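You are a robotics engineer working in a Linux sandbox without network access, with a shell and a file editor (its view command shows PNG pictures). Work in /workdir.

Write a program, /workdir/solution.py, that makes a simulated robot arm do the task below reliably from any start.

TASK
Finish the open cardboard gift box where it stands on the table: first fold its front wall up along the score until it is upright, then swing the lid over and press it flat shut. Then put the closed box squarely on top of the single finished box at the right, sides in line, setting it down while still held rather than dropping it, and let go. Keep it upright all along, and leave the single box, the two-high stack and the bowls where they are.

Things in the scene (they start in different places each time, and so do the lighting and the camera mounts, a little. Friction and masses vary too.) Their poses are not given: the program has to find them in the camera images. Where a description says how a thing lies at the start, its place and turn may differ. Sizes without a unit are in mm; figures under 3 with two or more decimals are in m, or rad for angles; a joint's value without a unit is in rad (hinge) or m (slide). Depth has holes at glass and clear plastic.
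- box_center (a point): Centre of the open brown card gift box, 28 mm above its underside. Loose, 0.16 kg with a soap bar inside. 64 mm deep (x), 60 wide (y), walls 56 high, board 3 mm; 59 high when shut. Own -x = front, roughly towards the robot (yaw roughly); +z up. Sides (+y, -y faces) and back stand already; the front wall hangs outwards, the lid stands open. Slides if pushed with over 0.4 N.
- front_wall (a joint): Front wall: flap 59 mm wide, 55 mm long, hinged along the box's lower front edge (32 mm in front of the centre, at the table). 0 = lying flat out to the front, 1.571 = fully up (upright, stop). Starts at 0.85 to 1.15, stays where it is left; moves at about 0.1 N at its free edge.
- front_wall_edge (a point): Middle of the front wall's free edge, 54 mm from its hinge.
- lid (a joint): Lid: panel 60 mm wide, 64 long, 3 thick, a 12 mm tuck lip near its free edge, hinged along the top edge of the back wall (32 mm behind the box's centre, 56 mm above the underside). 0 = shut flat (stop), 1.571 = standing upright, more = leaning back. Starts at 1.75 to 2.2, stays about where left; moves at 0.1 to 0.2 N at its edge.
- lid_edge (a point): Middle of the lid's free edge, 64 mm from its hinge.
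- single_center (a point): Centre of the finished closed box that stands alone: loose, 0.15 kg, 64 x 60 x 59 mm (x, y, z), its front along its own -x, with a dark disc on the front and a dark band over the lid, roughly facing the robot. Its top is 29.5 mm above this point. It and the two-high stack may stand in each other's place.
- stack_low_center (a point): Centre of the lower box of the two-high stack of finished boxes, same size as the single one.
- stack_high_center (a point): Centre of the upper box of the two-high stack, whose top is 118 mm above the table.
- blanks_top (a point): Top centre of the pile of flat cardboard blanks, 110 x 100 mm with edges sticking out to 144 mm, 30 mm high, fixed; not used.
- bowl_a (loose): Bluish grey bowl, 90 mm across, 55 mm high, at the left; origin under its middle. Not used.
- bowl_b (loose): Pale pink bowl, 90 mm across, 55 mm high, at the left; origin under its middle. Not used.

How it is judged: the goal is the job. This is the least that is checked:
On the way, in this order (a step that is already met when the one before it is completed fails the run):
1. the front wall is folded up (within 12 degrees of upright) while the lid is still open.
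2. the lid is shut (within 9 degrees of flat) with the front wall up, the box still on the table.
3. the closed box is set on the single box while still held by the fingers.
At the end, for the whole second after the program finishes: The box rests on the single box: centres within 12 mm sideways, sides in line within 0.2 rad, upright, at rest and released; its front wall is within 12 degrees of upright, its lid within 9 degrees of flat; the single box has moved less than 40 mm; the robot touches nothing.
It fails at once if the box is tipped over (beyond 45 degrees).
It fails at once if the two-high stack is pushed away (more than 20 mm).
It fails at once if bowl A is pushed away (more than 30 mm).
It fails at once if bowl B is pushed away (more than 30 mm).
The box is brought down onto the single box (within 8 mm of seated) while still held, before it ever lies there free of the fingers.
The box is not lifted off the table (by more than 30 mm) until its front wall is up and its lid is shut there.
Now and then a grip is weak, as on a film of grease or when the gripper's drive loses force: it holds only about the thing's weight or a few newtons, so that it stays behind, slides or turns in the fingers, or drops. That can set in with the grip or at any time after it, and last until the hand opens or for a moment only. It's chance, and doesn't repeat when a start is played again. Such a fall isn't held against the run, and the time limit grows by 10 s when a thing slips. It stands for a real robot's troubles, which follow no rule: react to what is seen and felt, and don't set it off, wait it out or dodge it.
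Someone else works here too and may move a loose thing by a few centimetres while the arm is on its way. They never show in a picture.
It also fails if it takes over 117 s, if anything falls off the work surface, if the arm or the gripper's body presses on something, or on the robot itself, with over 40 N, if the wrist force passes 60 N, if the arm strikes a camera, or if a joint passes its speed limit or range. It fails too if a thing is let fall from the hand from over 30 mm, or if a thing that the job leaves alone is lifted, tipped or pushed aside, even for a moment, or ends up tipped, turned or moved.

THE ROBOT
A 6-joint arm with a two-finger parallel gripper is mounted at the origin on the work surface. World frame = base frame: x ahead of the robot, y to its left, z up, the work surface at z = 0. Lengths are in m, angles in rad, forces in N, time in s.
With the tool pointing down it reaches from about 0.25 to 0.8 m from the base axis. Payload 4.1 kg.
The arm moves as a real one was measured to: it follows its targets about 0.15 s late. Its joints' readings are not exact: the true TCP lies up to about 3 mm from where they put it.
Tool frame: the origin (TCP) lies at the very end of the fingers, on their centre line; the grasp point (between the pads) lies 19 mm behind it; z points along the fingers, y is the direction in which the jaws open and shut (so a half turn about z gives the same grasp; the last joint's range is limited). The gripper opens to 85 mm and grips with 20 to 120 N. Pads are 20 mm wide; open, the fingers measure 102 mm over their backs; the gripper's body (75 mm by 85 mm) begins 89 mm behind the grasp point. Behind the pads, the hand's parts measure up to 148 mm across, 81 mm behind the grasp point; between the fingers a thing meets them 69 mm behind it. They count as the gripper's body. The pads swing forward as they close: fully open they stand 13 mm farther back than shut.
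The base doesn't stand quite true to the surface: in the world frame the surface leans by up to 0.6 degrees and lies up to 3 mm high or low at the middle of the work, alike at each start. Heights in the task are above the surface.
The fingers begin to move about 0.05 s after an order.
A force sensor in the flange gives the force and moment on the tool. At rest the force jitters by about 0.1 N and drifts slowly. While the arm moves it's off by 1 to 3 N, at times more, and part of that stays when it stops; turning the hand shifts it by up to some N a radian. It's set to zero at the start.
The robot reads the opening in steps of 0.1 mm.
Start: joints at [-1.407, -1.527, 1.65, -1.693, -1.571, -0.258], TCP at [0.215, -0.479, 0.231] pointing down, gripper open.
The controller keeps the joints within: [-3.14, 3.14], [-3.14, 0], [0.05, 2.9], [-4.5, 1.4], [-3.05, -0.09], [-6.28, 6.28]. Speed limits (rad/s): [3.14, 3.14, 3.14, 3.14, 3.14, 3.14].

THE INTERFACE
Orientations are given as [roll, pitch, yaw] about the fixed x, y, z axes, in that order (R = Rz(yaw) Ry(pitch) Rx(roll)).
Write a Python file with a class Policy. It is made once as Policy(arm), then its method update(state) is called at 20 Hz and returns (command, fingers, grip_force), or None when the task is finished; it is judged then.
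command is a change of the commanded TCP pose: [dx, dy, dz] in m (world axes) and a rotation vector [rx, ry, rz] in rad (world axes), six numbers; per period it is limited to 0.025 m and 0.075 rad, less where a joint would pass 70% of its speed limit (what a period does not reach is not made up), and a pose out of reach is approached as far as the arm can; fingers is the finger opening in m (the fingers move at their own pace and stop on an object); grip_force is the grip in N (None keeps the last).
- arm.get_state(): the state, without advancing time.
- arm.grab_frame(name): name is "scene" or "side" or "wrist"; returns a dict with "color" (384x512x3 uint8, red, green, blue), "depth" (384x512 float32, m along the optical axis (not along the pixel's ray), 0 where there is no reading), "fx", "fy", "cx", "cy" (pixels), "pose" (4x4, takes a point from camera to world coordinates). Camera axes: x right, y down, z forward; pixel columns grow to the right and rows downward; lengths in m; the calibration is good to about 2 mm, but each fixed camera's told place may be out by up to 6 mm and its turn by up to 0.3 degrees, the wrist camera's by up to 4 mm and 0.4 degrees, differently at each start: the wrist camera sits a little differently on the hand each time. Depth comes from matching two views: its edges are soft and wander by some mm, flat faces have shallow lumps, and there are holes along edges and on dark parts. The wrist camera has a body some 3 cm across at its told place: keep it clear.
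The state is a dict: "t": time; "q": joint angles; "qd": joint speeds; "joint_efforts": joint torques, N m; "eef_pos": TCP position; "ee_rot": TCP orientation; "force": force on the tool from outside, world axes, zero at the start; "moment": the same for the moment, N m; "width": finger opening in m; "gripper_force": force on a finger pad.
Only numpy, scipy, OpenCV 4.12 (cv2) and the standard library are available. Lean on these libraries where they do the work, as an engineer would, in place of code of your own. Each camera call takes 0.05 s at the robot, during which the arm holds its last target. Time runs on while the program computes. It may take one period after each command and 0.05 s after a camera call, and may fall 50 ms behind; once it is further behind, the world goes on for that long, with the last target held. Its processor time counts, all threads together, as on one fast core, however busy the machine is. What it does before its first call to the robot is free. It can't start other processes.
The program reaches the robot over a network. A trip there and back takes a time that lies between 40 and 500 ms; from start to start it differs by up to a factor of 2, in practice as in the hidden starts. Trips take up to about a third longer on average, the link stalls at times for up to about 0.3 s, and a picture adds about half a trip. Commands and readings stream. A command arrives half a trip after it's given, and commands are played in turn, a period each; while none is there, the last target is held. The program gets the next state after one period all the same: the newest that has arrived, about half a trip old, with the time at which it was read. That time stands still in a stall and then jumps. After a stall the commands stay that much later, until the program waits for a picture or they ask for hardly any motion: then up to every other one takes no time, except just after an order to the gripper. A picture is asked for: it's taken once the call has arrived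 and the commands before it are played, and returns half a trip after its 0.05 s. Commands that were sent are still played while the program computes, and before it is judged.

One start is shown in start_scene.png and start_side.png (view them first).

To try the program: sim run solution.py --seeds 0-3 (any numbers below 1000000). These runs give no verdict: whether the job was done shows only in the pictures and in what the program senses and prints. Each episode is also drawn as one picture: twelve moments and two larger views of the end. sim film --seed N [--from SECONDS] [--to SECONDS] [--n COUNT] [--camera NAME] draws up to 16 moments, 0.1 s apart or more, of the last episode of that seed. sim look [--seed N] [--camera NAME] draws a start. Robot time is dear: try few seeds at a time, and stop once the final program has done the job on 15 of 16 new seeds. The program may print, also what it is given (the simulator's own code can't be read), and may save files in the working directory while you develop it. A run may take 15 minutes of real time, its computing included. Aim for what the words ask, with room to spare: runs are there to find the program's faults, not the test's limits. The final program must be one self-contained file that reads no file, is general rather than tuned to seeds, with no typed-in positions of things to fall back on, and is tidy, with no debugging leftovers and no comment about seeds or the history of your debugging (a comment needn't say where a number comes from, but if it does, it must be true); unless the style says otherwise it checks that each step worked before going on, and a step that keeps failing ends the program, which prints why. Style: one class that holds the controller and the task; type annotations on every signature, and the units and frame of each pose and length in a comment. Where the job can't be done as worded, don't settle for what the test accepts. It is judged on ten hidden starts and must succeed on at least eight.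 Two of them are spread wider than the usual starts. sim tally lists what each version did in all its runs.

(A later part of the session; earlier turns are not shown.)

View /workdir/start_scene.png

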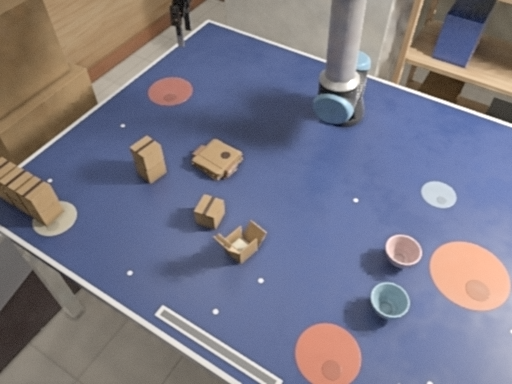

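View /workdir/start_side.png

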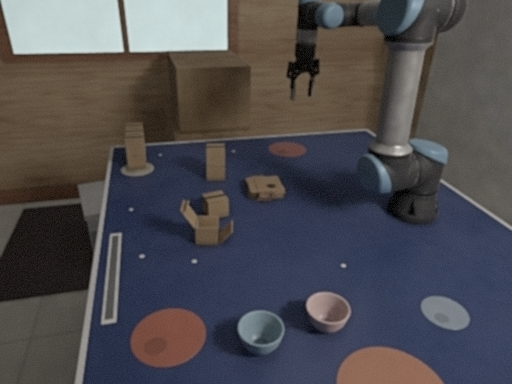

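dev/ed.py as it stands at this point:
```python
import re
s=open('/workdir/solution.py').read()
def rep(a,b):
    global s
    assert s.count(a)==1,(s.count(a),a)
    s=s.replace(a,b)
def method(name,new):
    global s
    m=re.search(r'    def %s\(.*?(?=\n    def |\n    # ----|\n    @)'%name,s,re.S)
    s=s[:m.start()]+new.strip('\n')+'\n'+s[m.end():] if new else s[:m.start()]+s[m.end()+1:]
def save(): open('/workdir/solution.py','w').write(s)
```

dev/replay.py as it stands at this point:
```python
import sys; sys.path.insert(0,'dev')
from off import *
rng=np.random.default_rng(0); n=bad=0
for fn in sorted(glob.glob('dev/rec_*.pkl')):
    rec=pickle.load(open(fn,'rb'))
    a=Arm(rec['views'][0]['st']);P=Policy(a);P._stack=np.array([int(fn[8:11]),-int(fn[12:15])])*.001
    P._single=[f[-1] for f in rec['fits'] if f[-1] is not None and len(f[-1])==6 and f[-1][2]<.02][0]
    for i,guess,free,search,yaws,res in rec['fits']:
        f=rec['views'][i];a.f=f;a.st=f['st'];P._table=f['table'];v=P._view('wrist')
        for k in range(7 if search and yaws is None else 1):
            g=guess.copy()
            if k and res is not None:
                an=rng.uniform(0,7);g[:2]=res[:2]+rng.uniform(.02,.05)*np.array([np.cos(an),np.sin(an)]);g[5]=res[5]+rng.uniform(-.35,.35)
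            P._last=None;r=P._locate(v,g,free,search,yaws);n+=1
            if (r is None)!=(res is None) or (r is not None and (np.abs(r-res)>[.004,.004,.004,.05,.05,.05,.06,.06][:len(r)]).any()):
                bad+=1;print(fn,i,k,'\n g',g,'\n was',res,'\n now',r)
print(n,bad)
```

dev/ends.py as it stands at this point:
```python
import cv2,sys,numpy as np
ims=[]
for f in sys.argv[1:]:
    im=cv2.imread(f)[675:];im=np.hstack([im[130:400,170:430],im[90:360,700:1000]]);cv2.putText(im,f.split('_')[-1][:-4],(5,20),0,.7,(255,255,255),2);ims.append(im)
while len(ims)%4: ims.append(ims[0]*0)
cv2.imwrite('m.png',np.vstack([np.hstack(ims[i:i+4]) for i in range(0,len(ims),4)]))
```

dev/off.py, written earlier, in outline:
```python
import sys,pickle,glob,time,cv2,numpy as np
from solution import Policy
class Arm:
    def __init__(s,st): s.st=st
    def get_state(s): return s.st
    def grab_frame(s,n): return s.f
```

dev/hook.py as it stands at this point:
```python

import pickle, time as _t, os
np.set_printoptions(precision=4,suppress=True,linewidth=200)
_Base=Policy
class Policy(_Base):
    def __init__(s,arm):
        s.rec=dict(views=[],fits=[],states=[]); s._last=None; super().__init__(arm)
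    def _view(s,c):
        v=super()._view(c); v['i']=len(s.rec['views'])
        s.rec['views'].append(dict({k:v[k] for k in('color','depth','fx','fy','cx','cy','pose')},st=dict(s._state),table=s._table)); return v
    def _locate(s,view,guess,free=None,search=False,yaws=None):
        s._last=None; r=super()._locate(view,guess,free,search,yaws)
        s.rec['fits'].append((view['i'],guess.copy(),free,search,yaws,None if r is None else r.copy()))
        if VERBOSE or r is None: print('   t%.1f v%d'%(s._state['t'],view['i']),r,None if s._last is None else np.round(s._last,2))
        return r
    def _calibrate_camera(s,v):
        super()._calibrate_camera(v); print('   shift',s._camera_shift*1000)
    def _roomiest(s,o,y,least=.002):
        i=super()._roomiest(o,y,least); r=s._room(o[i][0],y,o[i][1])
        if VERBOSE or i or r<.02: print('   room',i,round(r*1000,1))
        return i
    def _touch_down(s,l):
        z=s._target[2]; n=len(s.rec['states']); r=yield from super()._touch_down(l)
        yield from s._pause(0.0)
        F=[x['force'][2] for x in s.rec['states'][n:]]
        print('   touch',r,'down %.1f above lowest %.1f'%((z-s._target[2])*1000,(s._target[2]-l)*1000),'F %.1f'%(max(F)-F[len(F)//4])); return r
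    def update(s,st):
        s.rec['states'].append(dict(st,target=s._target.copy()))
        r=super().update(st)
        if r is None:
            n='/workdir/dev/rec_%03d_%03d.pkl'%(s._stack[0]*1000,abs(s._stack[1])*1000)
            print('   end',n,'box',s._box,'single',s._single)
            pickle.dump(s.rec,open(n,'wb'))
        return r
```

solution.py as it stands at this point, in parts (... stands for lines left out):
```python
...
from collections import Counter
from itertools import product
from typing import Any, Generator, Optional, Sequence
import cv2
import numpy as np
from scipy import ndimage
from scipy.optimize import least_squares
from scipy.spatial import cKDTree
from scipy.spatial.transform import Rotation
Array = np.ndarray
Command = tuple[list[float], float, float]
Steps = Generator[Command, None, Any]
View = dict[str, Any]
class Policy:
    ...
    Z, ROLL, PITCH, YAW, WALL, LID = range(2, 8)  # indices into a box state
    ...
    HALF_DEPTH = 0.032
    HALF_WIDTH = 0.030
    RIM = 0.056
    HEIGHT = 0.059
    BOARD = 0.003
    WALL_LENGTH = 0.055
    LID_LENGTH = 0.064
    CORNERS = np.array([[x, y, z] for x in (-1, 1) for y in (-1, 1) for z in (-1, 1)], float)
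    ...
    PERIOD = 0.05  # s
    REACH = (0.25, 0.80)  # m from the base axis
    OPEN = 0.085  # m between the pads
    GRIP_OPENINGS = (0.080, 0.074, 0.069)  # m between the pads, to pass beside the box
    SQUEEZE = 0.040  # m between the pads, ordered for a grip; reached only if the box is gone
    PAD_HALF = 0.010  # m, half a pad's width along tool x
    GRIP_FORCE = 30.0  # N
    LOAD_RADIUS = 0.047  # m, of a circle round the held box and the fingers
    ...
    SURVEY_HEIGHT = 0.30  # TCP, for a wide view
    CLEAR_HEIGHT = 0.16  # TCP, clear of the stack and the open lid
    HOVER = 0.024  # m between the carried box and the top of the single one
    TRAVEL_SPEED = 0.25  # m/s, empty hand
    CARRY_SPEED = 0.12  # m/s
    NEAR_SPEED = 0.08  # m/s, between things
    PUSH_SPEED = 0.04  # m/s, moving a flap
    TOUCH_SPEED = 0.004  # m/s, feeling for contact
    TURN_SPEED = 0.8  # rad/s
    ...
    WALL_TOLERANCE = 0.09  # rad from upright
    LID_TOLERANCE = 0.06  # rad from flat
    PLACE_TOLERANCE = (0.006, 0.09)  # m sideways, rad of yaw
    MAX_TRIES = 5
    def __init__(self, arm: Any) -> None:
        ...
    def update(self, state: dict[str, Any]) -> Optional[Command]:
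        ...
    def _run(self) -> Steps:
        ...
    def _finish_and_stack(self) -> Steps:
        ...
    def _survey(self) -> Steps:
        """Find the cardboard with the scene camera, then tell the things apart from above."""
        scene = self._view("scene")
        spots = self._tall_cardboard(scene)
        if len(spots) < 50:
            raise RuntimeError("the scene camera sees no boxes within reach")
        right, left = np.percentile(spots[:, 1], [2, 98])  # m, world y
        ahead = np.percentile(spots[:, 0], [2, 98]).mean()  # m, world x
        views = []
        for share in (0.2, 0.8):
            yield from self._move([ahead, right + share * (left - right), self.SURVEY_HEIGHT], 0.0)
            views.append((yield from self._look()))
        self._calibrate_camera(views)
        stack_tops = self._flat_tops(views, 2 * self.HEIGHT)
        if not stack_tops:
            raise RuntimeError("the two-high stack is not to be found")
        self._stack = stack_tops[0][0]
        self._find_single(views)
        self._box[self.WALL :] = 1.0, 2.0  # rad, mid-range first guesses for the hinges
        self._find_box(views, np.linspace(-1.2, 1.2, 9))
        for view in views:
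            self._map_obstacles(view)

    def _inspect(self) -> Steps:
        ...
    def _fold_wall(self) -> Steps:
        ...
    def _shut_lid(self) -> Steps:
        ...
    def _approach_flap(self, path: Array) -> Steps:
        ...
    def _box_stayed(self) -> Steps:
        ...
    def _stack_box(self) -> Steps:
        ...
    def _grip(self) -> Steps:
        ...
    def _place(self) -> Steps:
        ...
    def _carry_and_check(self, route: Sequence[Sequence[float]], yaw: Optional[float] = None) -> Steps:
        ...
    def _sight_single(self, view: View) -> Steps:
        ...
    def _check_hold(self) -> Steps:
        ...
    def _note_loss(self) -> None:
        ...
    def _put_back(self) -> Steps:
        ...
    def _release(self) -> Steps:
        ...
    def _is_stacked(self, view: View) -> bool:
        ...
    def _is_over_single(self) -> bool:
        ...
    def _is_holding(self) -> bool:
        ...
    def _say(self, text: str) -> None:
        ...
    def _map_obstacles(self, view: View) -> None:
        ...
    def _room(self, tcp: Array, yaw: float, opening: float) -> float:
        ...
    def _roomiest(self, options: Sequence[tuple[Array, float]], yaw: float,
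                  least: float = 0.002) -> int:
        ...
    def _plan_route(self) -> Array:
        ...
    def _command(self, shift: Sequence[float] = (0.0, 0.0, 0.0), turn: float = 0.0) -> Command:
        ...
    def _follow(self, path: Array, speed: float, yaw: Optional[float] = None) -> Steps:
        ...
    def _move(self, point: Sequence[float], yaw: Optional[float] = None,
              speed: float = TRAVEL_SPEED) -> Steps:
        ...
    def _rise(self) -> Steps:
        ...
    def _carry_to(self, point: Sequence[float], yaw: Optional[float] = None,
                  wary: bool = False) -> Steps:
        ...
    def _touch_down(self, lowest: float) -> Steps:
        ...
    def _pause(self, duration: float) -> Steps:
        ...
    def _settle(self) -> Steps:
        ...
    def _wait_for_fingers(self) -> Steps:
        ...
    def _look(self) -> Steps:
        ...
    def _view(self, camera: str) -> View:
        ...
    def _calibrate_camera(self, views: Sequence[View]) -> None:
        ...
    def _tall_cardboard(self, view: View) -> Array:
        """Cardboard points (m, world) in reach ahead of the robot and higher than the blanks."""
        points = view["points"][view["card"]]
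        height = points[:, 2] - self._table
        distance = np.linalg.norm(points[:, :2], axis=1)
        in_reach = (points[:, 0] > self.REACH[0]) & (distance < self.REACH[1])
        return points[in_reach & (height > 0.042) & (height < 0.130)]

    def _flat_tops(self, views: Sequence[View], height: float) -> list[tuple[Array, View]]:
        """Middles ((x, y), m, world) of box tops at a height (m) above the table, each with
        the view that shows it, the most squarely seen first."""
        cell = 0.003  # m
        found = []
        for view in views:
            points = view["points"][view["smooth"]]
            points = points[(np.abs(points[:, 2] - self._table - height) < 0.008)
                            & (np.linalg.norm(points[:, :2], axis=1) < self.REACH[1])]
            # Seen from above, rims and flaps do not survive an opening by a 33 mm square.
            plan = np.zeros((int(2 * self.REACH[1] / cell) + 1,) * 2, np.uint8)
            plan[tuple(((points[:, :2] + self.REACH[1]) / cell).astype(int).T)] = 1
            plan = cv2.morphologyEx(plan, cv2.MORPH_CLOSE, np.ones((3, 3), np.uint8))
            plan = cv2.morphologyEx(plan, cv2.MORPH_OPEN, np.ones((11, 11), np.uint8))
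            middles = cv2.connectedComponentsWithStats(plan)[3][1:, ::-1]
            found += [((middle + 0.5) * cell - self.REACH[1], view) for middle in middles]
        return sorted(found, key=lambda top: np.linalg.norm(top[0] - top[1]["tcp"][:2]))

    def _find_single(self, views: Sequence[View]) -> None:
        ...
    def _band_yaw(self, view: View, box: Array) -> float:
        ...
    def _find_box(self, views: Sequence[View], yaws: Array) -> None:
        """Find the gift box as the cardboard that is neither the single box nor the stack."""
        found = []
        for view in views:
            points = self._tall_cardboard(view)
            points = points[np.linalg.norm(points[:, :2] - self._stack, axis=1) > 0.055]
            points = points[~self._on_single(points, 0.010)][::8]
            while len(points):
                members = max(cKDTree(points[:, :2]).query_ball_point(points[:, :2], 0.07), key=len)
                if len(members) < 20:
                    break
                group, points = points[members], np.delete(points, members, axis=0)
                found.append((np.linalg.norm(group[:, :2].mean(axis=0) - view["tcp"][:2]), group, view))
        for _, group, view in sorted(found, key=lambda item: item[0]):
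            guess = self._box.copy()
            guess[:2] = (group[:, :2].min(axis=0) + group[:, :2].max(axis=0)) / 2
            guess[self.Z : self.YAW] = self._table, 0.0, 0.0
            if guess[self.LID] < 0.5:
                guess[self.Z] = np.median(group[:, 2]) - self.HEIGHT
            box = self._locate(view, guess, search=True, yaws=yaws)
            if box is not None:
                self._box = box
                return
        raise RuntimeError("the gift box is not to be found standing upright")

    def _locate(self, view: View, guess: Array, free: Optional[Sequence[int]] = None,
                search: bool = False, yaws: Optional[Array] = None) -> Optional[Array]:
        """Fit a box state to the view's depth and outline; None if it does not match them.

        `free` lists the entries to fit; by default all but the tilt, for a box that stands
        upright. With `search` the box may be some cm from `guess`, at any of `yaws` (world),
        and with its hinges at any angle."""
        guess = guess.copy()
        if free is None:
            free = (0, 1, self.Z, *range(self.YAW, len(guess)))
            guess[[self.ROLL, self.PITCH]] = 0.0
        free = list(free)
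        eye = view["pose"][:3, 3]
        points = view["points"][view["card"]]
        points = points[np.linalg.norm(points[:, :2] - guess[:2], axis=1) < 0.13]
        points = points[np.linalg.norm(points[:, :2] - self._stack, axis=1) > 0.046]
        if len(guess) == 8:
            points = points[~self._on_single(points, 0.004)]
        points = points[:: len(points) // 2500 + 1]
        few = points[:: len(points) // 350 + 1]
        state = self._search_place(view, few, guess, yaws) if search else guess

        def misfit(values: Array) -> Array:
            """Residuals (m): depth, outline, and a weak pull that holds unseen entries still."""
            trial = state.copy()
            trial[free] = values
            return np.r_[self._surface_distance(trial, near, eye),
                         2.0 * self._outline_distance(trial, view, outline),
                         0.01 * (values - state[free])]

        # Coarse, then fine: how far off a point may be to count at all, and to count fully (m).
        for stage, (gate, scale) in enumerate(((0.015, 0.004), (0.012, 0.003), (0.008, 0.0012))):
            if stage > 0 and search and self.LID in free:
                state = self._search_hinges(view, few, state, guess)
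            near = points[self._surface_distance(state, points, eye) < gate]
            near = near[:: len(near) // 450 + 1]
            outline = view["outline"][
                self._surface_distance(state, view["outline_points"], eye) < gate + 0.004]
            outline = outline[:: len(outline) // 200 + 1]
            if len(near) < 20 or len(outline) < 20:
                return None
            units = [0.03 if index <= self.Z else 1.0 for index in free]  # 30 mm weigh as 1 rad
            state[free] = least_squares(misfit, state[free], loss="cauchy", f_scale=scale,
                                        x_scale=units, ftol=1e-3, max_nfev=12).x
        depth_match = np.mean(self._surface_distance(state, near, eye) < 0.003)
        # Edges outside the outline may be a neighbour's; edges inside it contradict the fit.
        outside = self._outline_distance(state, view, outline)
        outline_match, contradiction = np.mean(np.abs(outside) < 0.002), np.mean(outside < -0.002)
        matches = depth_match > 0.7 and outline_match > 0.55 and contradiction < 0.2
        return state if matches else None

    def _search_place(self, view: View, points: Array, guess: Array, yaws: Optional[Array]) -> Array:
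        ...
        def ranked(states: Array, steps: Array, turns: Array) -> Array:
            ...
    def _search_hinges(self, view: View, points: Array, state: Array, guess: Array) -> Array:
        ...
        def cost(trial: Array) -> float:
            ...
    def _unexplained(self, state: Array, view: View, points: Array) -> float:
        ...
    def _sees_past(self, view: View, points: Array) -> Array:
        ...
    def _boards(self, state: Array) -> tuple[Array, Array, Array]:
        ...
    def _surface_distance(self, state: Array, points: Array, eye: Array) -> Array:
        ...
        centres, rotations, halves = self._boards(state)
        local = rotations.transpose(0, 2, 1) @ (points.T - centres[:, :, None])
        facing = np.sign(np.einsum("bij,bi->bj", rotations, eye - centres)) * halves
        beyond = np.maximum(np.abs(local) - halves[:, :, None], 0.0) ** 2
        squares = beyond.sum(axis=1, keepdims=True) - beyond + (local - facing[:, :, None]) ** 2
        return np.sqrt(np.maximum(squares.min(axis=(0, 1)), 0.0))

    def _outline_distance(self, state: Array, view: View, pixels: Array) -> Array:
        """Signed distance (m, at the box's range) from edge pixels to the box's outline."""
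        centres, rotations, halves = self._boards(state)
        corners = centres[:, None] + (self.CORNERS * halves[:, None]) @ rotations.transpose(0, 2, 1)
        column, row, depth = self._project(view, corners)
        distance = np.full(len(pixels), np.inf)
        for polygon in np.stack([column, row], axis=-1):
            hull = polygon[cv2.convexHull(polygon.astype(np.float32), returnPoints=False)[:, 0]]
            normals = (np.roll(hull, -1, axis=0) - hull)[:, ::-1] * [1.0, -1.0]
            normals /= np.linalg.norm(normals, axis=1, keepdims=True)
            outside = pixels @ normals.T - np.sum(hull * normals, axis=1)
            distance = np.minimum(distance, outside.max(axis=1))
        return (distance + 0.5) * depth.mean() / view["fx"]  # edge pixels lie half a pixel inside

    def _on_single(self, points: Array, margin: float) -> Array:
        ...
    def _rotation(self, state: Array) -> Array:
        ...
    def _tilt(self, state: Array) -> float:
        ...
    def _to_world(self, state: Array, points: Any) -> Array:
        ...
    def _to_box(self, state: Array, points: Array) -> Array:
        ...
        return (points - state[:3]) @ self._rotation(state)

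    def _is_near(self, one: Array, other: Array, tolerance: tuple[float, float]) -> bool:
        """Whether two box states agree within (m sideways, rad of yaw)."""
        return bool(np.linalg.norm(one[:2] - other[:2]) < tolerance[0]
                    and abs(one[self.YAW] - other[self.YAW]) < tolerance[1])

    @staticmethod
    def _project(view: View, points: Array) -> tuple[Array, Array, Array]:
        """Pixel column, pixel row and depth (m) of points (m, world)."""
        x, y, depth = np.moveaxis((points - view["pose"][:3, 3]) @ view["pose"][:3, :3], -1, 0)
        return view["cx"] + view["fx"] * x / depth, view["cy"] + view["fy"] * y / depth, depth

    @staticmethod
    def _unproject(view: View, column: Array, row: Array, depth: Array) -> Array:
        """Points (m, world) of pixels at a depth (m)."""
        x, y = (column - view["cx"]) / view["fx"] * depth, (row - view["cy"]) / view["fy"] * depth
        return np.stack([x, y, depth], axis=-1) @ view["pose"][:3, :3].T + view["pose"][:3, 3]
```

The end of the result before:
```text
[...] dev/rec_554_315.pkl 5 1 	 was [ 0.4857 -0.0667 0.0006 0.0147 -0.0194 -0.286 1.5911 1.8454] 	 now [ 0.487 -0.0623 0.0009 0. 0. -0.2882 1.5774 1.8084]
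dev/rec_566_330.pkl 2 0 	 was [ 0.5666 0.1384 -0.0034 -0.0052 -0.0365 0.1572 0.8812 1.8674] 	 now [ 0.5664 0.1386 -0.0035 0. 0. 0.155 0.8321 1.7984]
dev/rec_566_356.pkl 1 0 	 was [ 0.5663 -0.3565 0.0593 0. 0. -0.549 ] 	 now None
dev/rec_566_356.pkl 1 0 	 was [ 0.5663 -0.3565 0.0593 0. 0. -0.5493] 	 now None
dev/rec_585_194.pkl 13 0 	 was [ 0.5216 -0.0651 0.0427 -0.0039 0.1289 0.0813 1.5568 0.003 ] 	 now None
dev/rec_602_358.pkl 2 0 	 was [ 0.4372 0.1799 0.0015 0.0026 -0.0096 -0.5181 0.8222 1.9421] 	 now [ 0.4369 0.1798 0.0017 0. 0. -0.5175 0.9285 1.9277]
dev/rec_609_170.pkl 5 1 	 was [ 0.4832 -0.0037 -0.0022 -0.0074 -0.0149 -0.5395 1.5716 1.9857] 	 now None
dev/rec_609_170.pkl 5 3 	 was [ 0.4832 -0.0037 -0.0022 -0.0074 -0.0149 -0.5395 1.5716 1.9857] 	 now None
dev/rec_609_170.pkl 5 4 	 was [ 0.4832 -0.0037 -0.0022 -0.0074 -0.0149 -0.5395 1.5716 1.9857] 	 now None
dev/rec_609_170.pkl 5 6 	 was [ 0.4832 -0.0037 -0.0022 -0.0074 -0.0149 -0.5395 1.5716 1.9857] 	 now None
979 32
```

```bash
cd /workdir; python3 - <<'E'
import sys; sys.path.insert(0,'dev')
from ed import *
rep('''    def _outline_distance(self, state: Array, view: View, pixels: Array) -> Array:
        """Signed distance (m, at the box's range) from edge pixels to the box's outline."""
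''','''    def _outline_distance(self, state: Array, view: View, pixels: Array, solid: bool) -> Array:
        """Signed distance (m, at the box's range) from edge pixels to the box's outline.
        A `solid` body is less exact than its thin boards, but draws a fit in from farther."""
''')
rep('''        for polygon in np.stack([column, row], axis=-1):
''','''        polygons = list(np.stack([column, row], axis=-1))
        if solid:
            polygons[:4] = [np.vstack(polygons[:4])]
        for polygon in polygons:
''')
rep("self._outline_distance(trial, view, outline)","self._outline_distance(trial, view, outline, solid=stage == 0)")
rep("self._outline_distance(state, view, outline)","self._outline_distance(state, view, outline, solid=False)")
save()
E
python3 dev/replay.py | grep -v '^ g' | paste - - - | grep -v '518_201.pkl 12\|554_315.pkl 1[13]' | sed 's/  */ /g'
```

```text
dev/rec_548_213.pkl 2 0 	 was [ 0.5658 0.138 0. 0.0083 -0.0379 0.4874 1.1497 1.8831] 	 now [0.5657 0.1376 0.0002 0. 0. 0.4867 1.1093 1.8146]
dev/rec_566_330.pkl 2 0 	 was [ 0.5666 0.1384 -0.0034 -0.0052 -0.0365 0.1572 0.8812 1.8674] 	 now [ 0.5664 0.1386 -0.0035 0. 0. 0.155 0.8321 1.7984]
dev/rec_566_356.pkl 1 0 	 was [ 0.5663 -0.3565 0.0593 0. 0. -0.549 ] 	 now None
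dev/rec_566_356.pkl 1 0 	 was [ 0.5663 -0.3565 0.0593 0. 0. -0.5493] 	 now None
dev/rec_585_194.pkl 13 0 	 was [ 0.5216 -0.0651 0.0427 -0.0039 0.1289 0.0813 1.5568 0.003 ] 	 now None
dev/rec_602_358.pkl 2 0 	 was [ 0.4372 0.1799 0.0015 0.0026 -0.0096 -0.5181 0.8222 1.9421] 	 now [ 0.4369 0.1798 0.0017 0. 0. -0.5175 0.9285 1.9277]
979 27
```

```bash
cd /workdir; sim run solution.py --seeds 2000-2007 | grep -v drawn
```

```text
seed 2000: ran (53.48 s, 1.04 s of it while the program computed)
  peaks (forces smoothed over 0.04 s; joint_speed as a share of its limit): {'wrist_N': 13.01, 'joint_speed': 0.24}; upsets: ['box was moved 18 mm at 6.8 s']
  printed:
    [  8.1 s] fold the front wall, try 1
    [ 16.9 s] shut the lid, try 1
    [ 29.8 s] stack the box, try 1
    [ 51.9 s] done: the closed box stands on the single box
seed 2001: ran (60.42 s, 1.01 s of it while the program computed)
  peaks (forces smoothed over 0.04 s; joint_speed as a share of its limit): {'wrist_N': 15.01, 'joint_speed': 0.25}
  printed:
    [ 10.1 s] fold the front wall, try 1
    [ 20.1 s] shut the lid, try 1
    [ 35.6 s] stack the box, try 1
    [ 58.7 s] done: the closed box stands on the single box
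seed 2002: ran (52.22 s, 0.98 s of it while the program computed)
  peaks (forces smoothed over 0.04 s; joint_speed as a share of its limit): {'wrist_N': 12.95, 'joint_speed': 0.27}
  printed:
    [  8.6 s] fold the front wall, try 1
    [ 17.2 s] shut the lid, try 1
    [ 29.9 s] stack the box, try 1
    [ 50.7 s] done: the closed box stands on the single box
seed 2003: ran (57.65 s, 1.0 s of it while the program computed)
  peaks (forces smoothed over 0.04 s; joint_speed as a share of its limit): {'wrist_N': 13.23, 'joint_speed': 0.22}
  printed:
    [  9.7 s] fold the front wall, try 1
    [ 19.2 s] shut the lid, try 1
    [ 31.9 s] stack the box, try 1
    [ 56.0 s] done: the closed box stands on the single box
seed 2004: ran (50.87 s, 0.97 s of it while the program computed)
  peaks (forces smoothed over 0.04 s; joint_speed as a share of its limit): {'wrist_N': 16.83, 'joint_speed': 0.22}; upsets: ['box was moved 35 mm at 7.2 s']
  printed:
    [  8.6 s] fold the front wall, try 1
    [ 17.2 s] shut the lid, try 1
    [ 28.4 s] stack the box, try 1
    [ 49.3 s] done: the closed box stands on the single box
seed 2005: ran (55.63 s, 1.01 s of it while the program computed)
  peaks (forces smoothed over 0.04 s; joint_speed as a share of its limit): {'wrist_N': 16.97, 'joint_speed': 0.26}; upsets: ['box was moved 27 mm at 8.3 s']
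  printed:
    [  9.4 s] fold the front wall, try 1
    [ 18.8 s] shut the lid, try 1
    [ 32.5 s] stack the box, try 1
    [ 54.0 s] done: the closed box stands on the single box
seed 2006: ran (54.56 s, 0.99 s of it while the program computed)
  peaks (forces smoothed over 0.04 s; joint_speed as a share of its limit): {'wrist_N': 11.49, 'joint_speed': 0.18}; upsets: ['box was moved 24 mm at 7.4 s']
  printed:
    [  8.6 s] fold the front wall, try 1
    [ 17.7 s] shut the lid, try 1
    [ 30.7 s] stack the box, try 1
    [ 53.0 s] done: the closed box stands on the single box
seed 2007: ran (54.53 s, 1.02 s of it while the program computed)
  peaks (forces smoothed over 0.04 s; joint_speed as a share of its limit): {'wrist_N': 13.99, 'joint_speed': 0.21}; upsets: ['box was moved 34 mm at 7.6 s']
  printed:
    [  8.9 s] fold the front wall, try 1
    [ 18.1 s] shut the lid, try 1
    [ 31.6 s] stack the box, try 1
    [ 52.9 s] done: the closed box stands on the single box
8 run
```

```bash
cd /workdir; sim run solution.py --seeds 2008-2015 | grep -v drawn; python3 dev/ends.py $(ls pics/film_*_20[01][0-9].png | sort -t_ -k3); sim tally | tail -2
```

View /workdir/m.png

```text
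seed 2008: ran (53.45 s, 1.01 s of it while the program computed)
  peaks (forces smoothed over 0.04 s; joint_speed as a share of its limit): {'wrist_N': 11.48, 'joint_speed': 0.31}
  printed:
    [  8.7 s] fold the front wall, try 1
    [ 17.3 s] shut the lid, try 1
    [ 31.0 s] stack the box, try 1
    [ 51.9 s] done: the closed box stands on the single box
seed 2009: ran (58.69 s, 1.01 s of it while the program computed)
  peaks (forces smoothed over 0.04 s; joint_speed as a share of its limit): {'wrist_N': 15.0, 'joint_speed': 0.29}; upsets: ['box was moved 31 mm at 8.0 s']
  printed:
    [  9.6 s] fold the front wall, try 1
    [ 19.3 s] shut the lid, try 1
    [ 33.6 s] stack the box, try 1
    [ 57.0 s] done: the closed box stands on the single box
seed 2010: ran (50.84 s, 0.98 s of it while the program computed)
  peaks (forces smoothed over 0.04 s; joint_speed as a share of its limit): {'wrist_N': 17.13, 'joint_speed': 0.24}
  printed:
    [  8.4 s] fold the front wall, try 1
    [ 17.1 s] shut the lid, try 1
    [ 30.2 s] stack the box, try 1
    [ 49.3 s] done: the closed box stands on the single box
seed 2011: ran (51.38 s, 1.02 s of it while the program computed)
  peaks (forces smoothed over 0.04 s; joint_speed as a share of its limit): {'wrist_N': 12.61, 'joint_speed': 0.28}; upsets: ['box was moved 30 mm at 7.6 s']
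  printed:
    [  8.6 s] fold the front wall, try 1
    [ 17.4 s] shut the lid, try 1
    [ 30.3 s] stack the box, try 1
    [ 49.8 s] done: the closed box stands on the single box
seed 2012: ran (53.77 s, 0.99 s of it while the program computed)
  peaks (forces smoothed over 0.04 s; joint_speed as a share of its limit): {'wrist_N': 10.79, 'joint_speed': 0.19}
  printed:
    [  8.7 s] fold the front wall, try 1
    [ 17.4 s] shut the lid, try 1
    [ 31.6 s] stack the box, try 1
    [ 52.2 s] done: the closed box stands on the single box
seed 2013: ran (7.87 s)
  peaks (forces smoothed over 0.04 s; joint_speed as a share of its limit): {'wrist_N': 1.23, 'joint_speed': 0.18}
  printed:
    [  6.4 s] giving up: the two-high stack is not to be found
seed 2014: ran (53.2 s, 1.0 s of it while the program computed)
  peaks (forces smoothed over 0.04 s; joint_speed as a share of its limit): {'wrist_N': 13.21, 'joint_speed': 0.18}; upsets: ['box was moved 28 mm at 7.6 s']
  printed:
    [  8.9 s] fold the front wall, try 1
    [ 17.4 s] shut the lid, try 1
    [ 29.2 s] stack the box, try 1
    [ 51.6 s] done: the closed box stands on the single box
seed 2015: ran (50.69 s, 0.96 s of it while the program computed)
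  peaks (forces smoothed over 0.04 s; joint_speed as a share of its limit): {'wrist_N': 11.67, 'joint_speed': 0.23}; upsets: ['box was moved 31 mm at 6.8 s']
  printed:
    [  8.0 s] fold the front wall, try 1
    [ 16.6 s] shut the lid, try 1
    [ 29.3 s] stack the box, try 1
    [ 49.2 s] done: the closed box stands on the single box
8 run
version 12, dev/logged.py: 1 runs, on seeds 115; peak wrist force 12 N, highest fall 0 mm, largest shift of a thing to be left alone 0 mm
version 13, solution.py as it stands: 16 runs, on seeds 2000-2015; peak wrist force 17 N, highest fall 0 mm, largest shift of a thing to be left alone 0 mm
```

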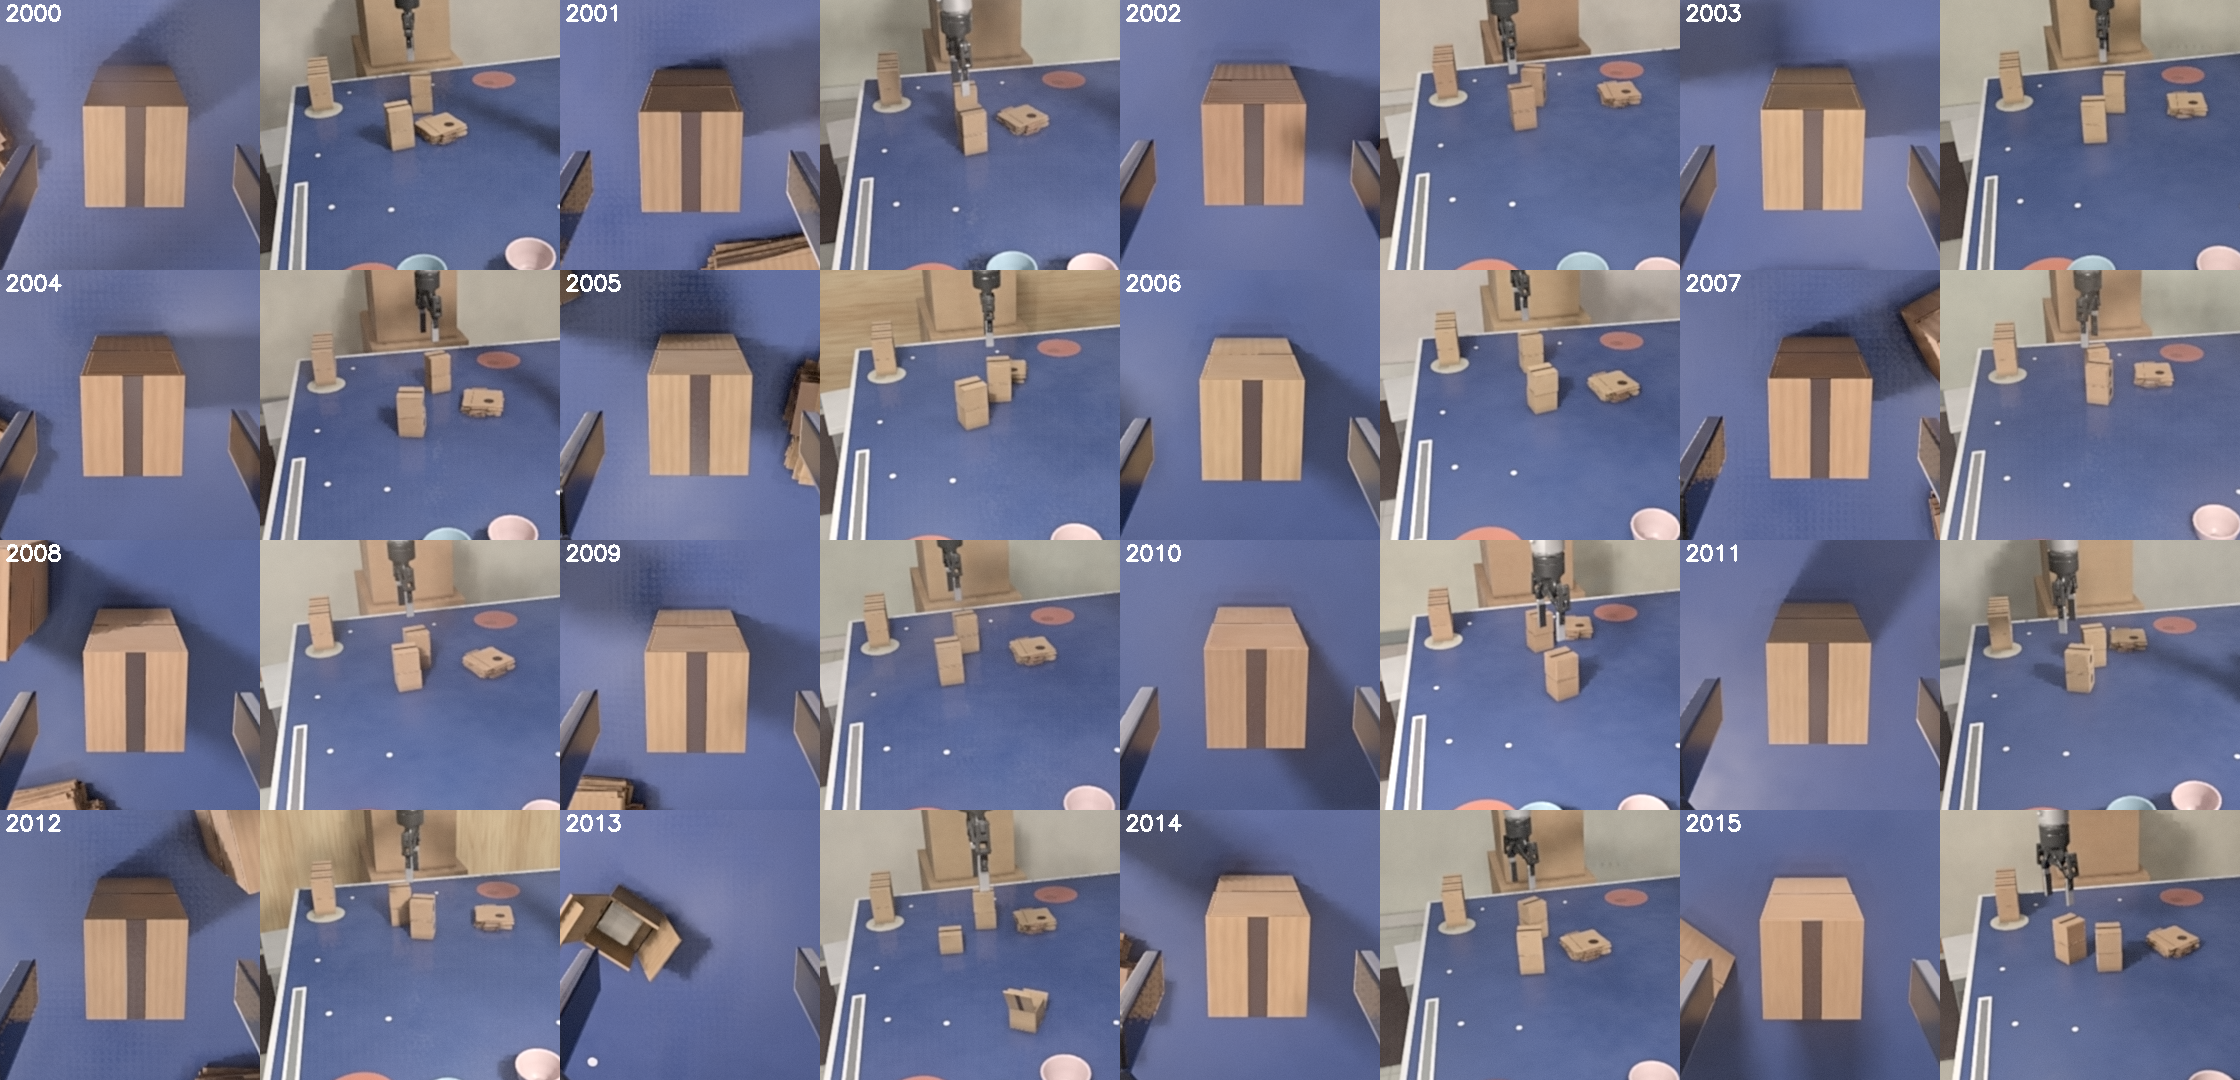

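```bash
cd /workdir; sim film --seed 2013 --from 3.2 --to 6.4 --n 4 --camera wrist; cp $(ls -t pics/*.png | head -1) m2.png
```

View /workdir/m2.png

```text
picture: /workdir/pics/part_1_2013.png
```

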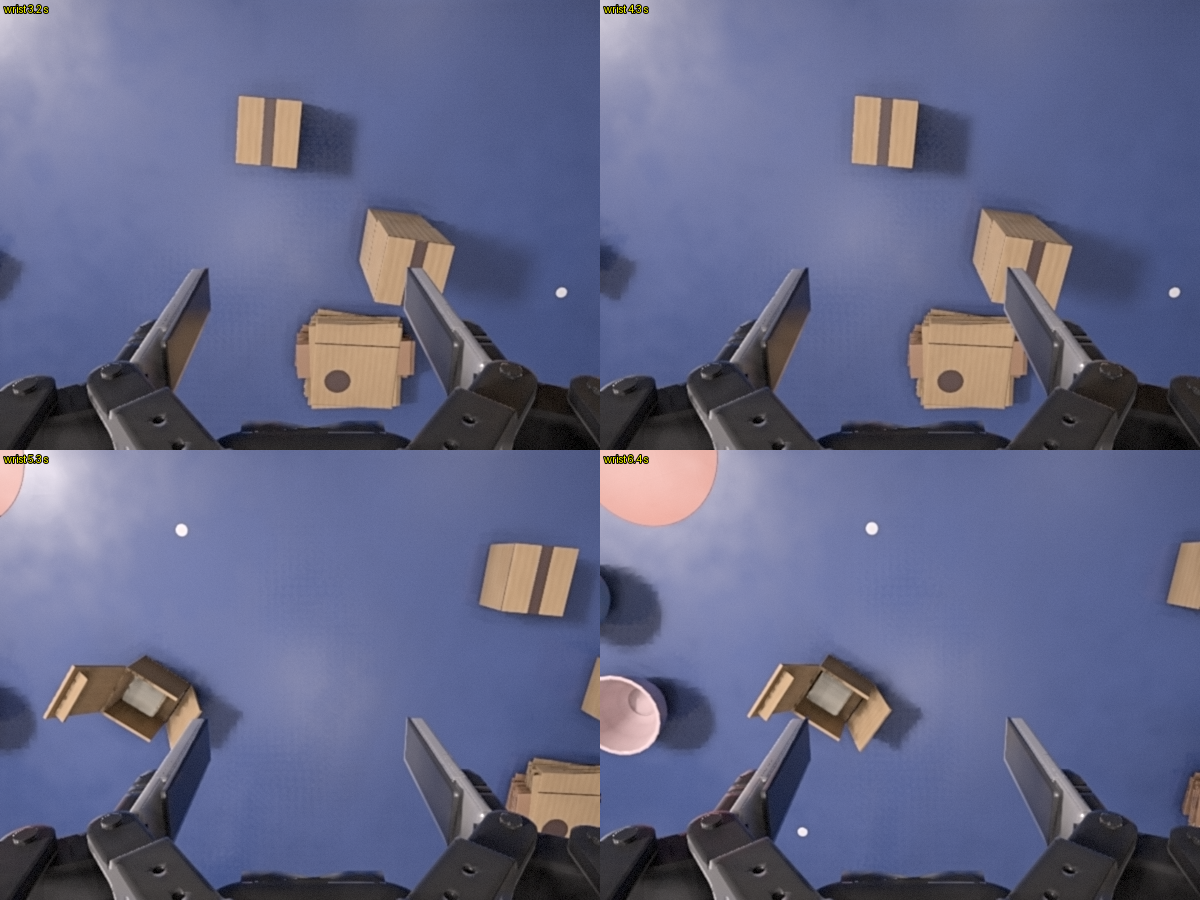

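```bash
cd /workdir; python3 - <<'E'
import sys; sys.path.insert(0,'dev')
import ed
from ed import *
a=ed.s.index('        """Find the cardboard with the scene camera'); b=ed.s.index('        self._calibrate_camera(views)')
ed.s=ed.s[:a]+'''        """Find the cardboard with the fixed cameras, then tell the things apart from above."""
        points = np.vstack([self._tall_cardboard(self._view(name)) for name in ("scene", "side")])
        spots: list[Array] = []  # (x, y), m, world
        for group in self._groups(points[::2]):
            middle = group[:, :2].mean(axis=0)
            if all(np.linalg.norm(middle - spot) > 0.08 for spot in spots):
                spots.append(middle)
        if not spots:
            raise RuntimeError("the fixed cameras see no boxes within reach")
        views = []
        for x, y in sorted(spots, key=lambda spot: spot[1]):
            # With the hand 50 mm short of a spot, the fingers do not hide it.
            yield from self._move([x - 0.05, y, self.SURVEY_HEIGHT], 0.0)
            views.append((yield from self._look()))
'''+ed.s[b:]
rep("np.linspace(-1.2, 1.2, 9)","np.linspace(-1.5, 1.5, 11)")
rep('''            points = points[~self._on_single(points, 0.010)][::8]
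            while len(points):
                members = max(cKDTree(points[:, :2]).query_ball_point(points[:, :2], 0.07), key=len)
                if len(members) < 20:
                    break
                group, points = points[members], np.delete(points, members, axis=0)
                found.append((np.linalg.norm(group[:, :2].mean(axis=0) - view["tcp"][:2]), group, view))
''','''            for group in self._groups(points[~self._on_single(points, 0.010)][::8]):
                aside = np.linalg.norm(group[:, :2].mean(axis=0) - view["pose"][:2, 3])  # m
                found.append((aside, group, view))
''')
rep('top[1]["tcp"][:2]','top[1]["pose"][:2, 3]')
rep('''    def _flat_tops(self''','''    @staticmethod
    def _groups(points: Array) -> list[Array]:
        """Split points (m, world) into box-sized groups, the largest first; strays are dropped."""
        groups = []
        while len(points):
            members = max(cKDTree(points[:, :2]).query_ball_point(points[:, :2], 0.07), key=len)
            if len(members) < 20:
                break
            groups.append(points[members])
            points = np.delete(points, members, axis=0)
        return groups

    def _flat_tops(self''')
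save()
E
python3 - <<'E'
import sys; sys.path.insert(0,'/workdir/dev')
from off import *
for fn in sorted(glob.glob('/workdir/dev/rec_*.pkl')):
    rec=pickle.load(open(fn,'rb'));a=Arm(rec['views'][0]['st']);P=Policy(a);a.f=rec['views'][0]
    print(fn[-11:],[(len(g),g[:,:2].mean(0).round(2).tolist()) for g in P._groups(P._tall_cardboard(P._view('scene'))[::2])])
L=pickle.load(open(glob.glob('/workdir/dev/probe_*.pkl')[0],'rb'));a.f=L[0]['side'];print([(len(g),g[:,:2].mean(0).round(2).tolist()) for g in P._groups(P._tall_cardboard(P._view('side'))[::2])])
E
sim run solution.py --seeds 2013 | grep -v drawn
```

```text
518_201.pkl [(389, [0.53, -0.19]), (178, [0.64, -0.23]), (54, [0.63, -0.11])]
548_213.pkl [(440, [0.57, -0.21]), (156, [0.66, -0.24]), (124, [0.6, 0.15]), (38, [0.52, 0.11])]
548_369.pkl [(323, [0.56, -0.36]), (248, [0.57, -0.09]), (34, [0.55, 0.01])]
554_315.pkl [(357, [0.56, -0.3]), (203, [0.63, -0.14]), (64, [0.51, -0.06])]
566_330.pkl [(330, [0.57, -0.33]), (185, [0.66, -0.21]), (60, [0.61, 0.14])]
566_356.pkl [(287, [0.57, -0.34]), (198, [0.62, -0.21]), (106, [0.61, -0.01])]
567_199.pkl [(403, [0.57, -0.19]), (80, [0.55, 0.02]), (63, [0.46, -0.24])]
572_228.pkl [(307, [0.58, -0.21]), (155, [0.5, -0.38]), (65, [0.53, -0.05])]
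584_177.pkl [(405, [0.6, -0.16]), (195, [0.63, -0.33]), (99, [0.65, -0.02])]
585_194.pkl [(324, [0.6, -0.17]), (157, [0.44, -0.29]), (74, [0.57, -0.05])]
587_362.pkl [(328, [0.6, -0.35]), (172, [0.59, -0.23]), (113, [0.58, 0.12])]
596_368.pkl [(340, [0.6, -0.36]), (193, [0.63, -0.23]), (77, [0.63, -0.02])]
599_141.pkl [(354, [0.61, -0.13]), (141, [0.52, -0.3]), (33, [0.62, 0.12])]
602_358.pkl [(357, [0.61, -0.35]), (179, [0.57, -0.14]), (43, [0.47, 0.17])]
603_374.pkl [(412, [0.61, -0.35]), (132, [0.52, -0.28]), (56, [0.62, 0.13])]
609_170.pkl [(348, [0.62, -0.16]), (159, [0.57, -0.31]), (26, [0.54, -0.02])]
629_149.pkl [(393, [0.64, -0.14]), (147, [0.52, -0.32]), (61, [0.62, 0.19])]
639_138.pkl [(361, [0.65, -0.12]), (144, [0.59, -0.36])]
653_214.pkl [(363, [0.67, -0.2]), (130, [0.53, -0.43]), (27, [0.63, 0.07])]
[(191, [0.57, -0.33]), (143, [0.63, -0.02]), (75, [0.62, -0.2])]
seed 2013: ran (57.0 s, 1.0 s of it while the program computed)
  peaks (forces smoothed over 0.04 s; joint_speed as a share of its limit): {'wrist_N': 12.92, 'joint_speed': 0.3}; upsets: ['box was moved 24 mm at 10.4 s']
  printed:
    [ 12.0 s] fold the front wall, try 1
    [ 20.8 s] shut the lid, try 1
    [ 33.3 s] stack the box, try 1
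    [ 55.5 s] done: the closed box stands on the single box
1 run
```

```bash
cd /workdir; sed -i 's/self._groups(points\[::2\])/self._groups(points)/' solution.py; sim run solution.py --seeds 3000-3007 | grep -v 'drawn\|printed\|, try 1'
```

```text
seed 3000: ran (60.63 s, 1.22 s of it while the program computed)
  peaks (forces smoothed over 0.04 s; joint_speed as a share of its limit): {'wrist_N': 16.74, 'joint_speed': 0.18}; upsets: ['box was moved 17 mm at 11.4 s']
    [ 59.0 s] done: the closed box stands on the single box
seed 3001: ran (58.42 s, 1.21 s of it while the program computed)
  peaks (forces smoothed over 0.04 s; joint_speed as a share of its limit): {'wrist_N': 14.86, 'joint_speed': 0.24}
    [ 56.8 s] done: the closed box stands on the single box
seed 3002: ran (56.72 s, 1.18 s of it while the program computed)
  peaks (forces smoothed over 0.04 s; joint_speed as a share of its limit): {'wrist_N': 13.47, 'joint_speed': 0.24}
    [ 55.1 s] done: the closed box stands on the single box
seed 3003: ran (67.03 s, 1.15 s of it while the program computed)
  peaks (forces smoothed over 0.04 s; joint_speed as a share of its limit): {'wrist_N': 13.56, 'joint_speed': 0.27}
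    [ 65.4 s] done: the closed box stands on the single box
seed 3004: ran (59.3 s, 1.11 s of it while the program computed)
  peaks (forces smoothed over 0.04 s; joint_speed as a share of its limit): {'wrist_N': 12.23, 'joint_speed': 0.23}
    [ 57.7 s] done: the closed box stands on the single box
seed 3005: ran (62.26 s, 1.15 s of it while the program computed)
  peaks (forces smoothed over 0.04 s; joint_speed as a share of its limit): {'wrist_N': 11.22, 'joint_speed': 0.24}; upsets: ['box was moved 35 mm at 12.0 s']
    [ 60.7 s] done: the closed box stands on the single box
seed 3006: ran (59.3 s, 1.21 s of it while the program computed)
  peaks (forces smoothed over 0.04 s; joint_speed as a share of its limit): {'wrist_N': 12.19, 'joint_speed': 0.34}; upsets: ['box was moved 27 mm at 10.5 s']
    [ 57.7 s] done: the closed box stands on the single box
seed 3007: ran (60.66 s, 1.13 s of it while the program computed)
  peaks (forces smoothed over 0.04 s; joint_speed as a share of its limit): {'wrist_N': 18.55, 'joint_speed': 0.22}; upsets: ['box was moved 22 mm at 11.2 s']
    [ 59.0 s] done: the closed box stands on the single box
8 run
```

```bash
cd /workdir; sim run solution.py --seeds 3008-3015 | grep -v 'drawn\|printed\|, try 1'; python3 dev/ends.py $(ls pics/film_*_30[01][0-9].png | sort -t_ -k3); sim tally | tail -3; grep -n "open(\|pickle\|seed\|_last" solution.py
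```

View /workdir/m.png

```text
seed 3008: ran (58.53 s, 1.16 s of it while the program computed)
  peaks (forces smoothed over 0.04 s; joint_speed as a share of its limit): {'wrist_N': 12.16, 'joint_speed': 0.23}; upsets: ['box was moved 26 mm at 10.8 s']
    [ 57.0 s] done: the closed box stands on the single box
seed 3009: ran (55.18 s, 1.23 s of it while the program computed)
  peaks (forces smoothed over 0.04 s; joint_speed as a share of its limit): {'wrist_N': 14.37, 'joint_speed': 0.22}; upsets: ['box was moved 21 mm at 9.4 s']
    [ 53.6 s] done: the closed box stands on the single box
seed 3010: ran (62.2 s, 1.16 s of it while the program computed)
  peaks (forces smoothed over 0.04 s; joint_speed as a share of its limit): {'wrist_N': 12.15, 'joint_speed': 0.33}; upsets: ['box was moved 18 mm at 10.9 s']
    [ 60.6 s] done: the closed box stands on the single box
seed 3011: ran (57.56 s, 1.12 s of it while the program computed)
  peaks (forces smoothed over 0.04 s; joint_speed as a share of its limit): {'wrist_N': 13.45, 'joint_speed': 0.18}; upsets: ['box was moved 27 mm at 10.4 s']
    [ 56.0 s] done: the closed box stands on the single box
seed 3012: ran (57.4 s, 1.15 s of it while the program computed)
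  peaks (forces smoothed over 0.04 s; joint_speed as a share of its limit): {'wrist_N': 12.81, 'joint_speed': 0.24}
    [ 55.8 s] done: the closed box stands on the single box
seed 3013: ran (56.45 s, 1.13 s of it while the program computed)
  peaks (forces smoothed over 0.04 s; joint_speed as a share of its limit): {'wrist_N': 12.28, 'joint_speed': 0.19}
    [ 54.8 s] done: the closed box stands on the single box
seed 3014: ran (62.64 s, 1.1 s of it while the program computed)
  peaks (forces smoothed over 0.04 s; joint_speed as a share of its limit): {'wrist_N': 11.08, 'joint_speed': 0.21}; upsets: ['box was moved 22 mm at 11.0 s']
    [ 61.0 s] done: the closed box stands on the single box
seed 3015: ran (63.75 s, 1.17 s of it while the program computed)
  peaks (forces smoothed over 0.04 s; joint_speed as a share of its limit): {'wrist_N': 14.24, 'joint_speed': 0.19}; upsets: ['box was moved 17 mm at 10.6 s']
    [ 62.1 s] done: the closed box stands on the single box
8 run
version 13, solution.py: 16 runs, on seeds 2000-2015; peak wrist force 17 N, highest fall 0 mm, largest shift of a thing to be left alone 0 mm
version 14, solution.py: 1 runs, on seeds 2013; peak wrist force 13 N, highest fall 0 mm, largest shift of a thing to be left alone 0 mm
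version 15, solution.py as it stands: 16 runs, on seeds 3000-3015; peak wrist force 19 N, highest fall 0 mm, largest shift of a thing to be left alone 0 mm
```

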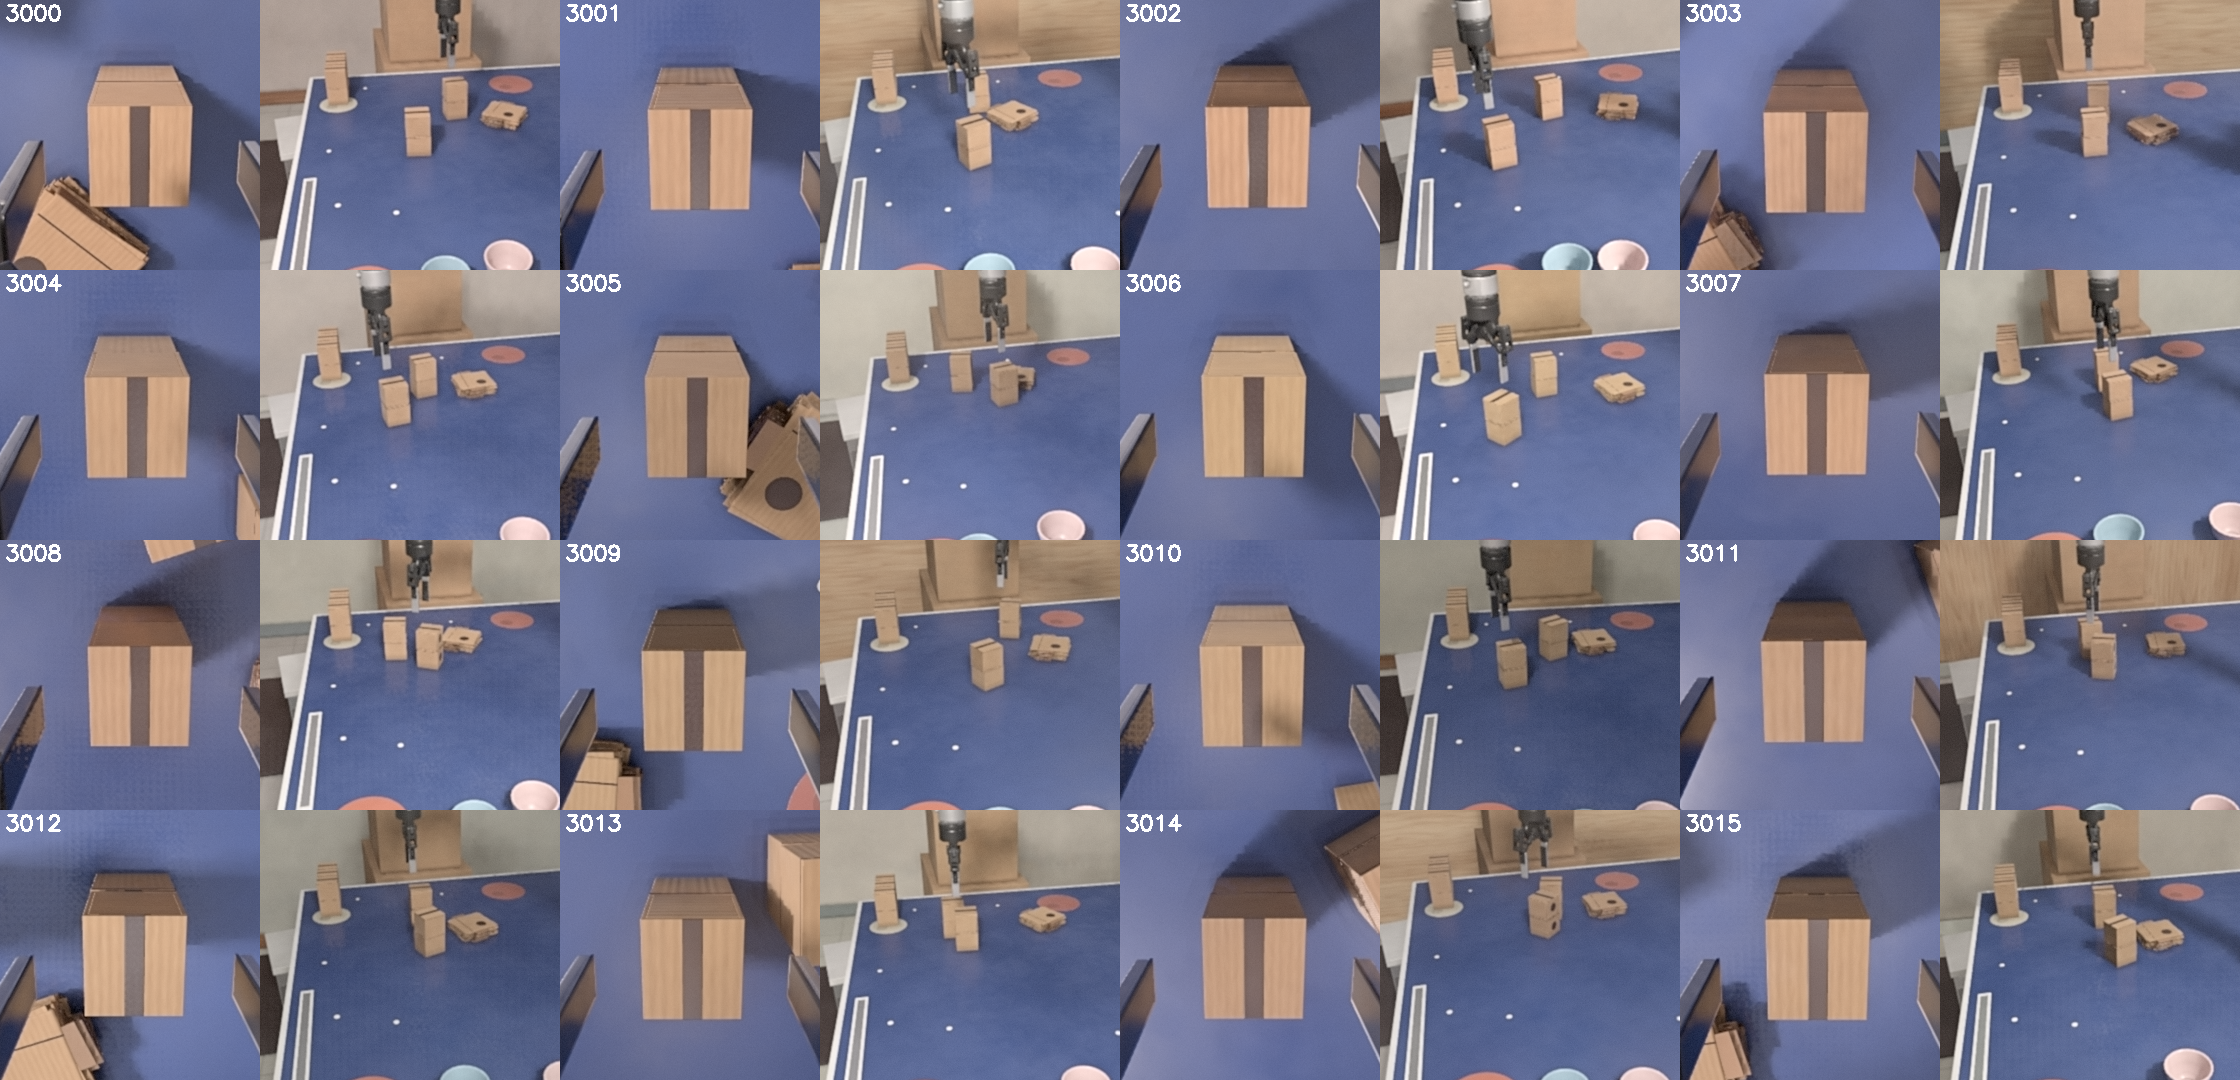

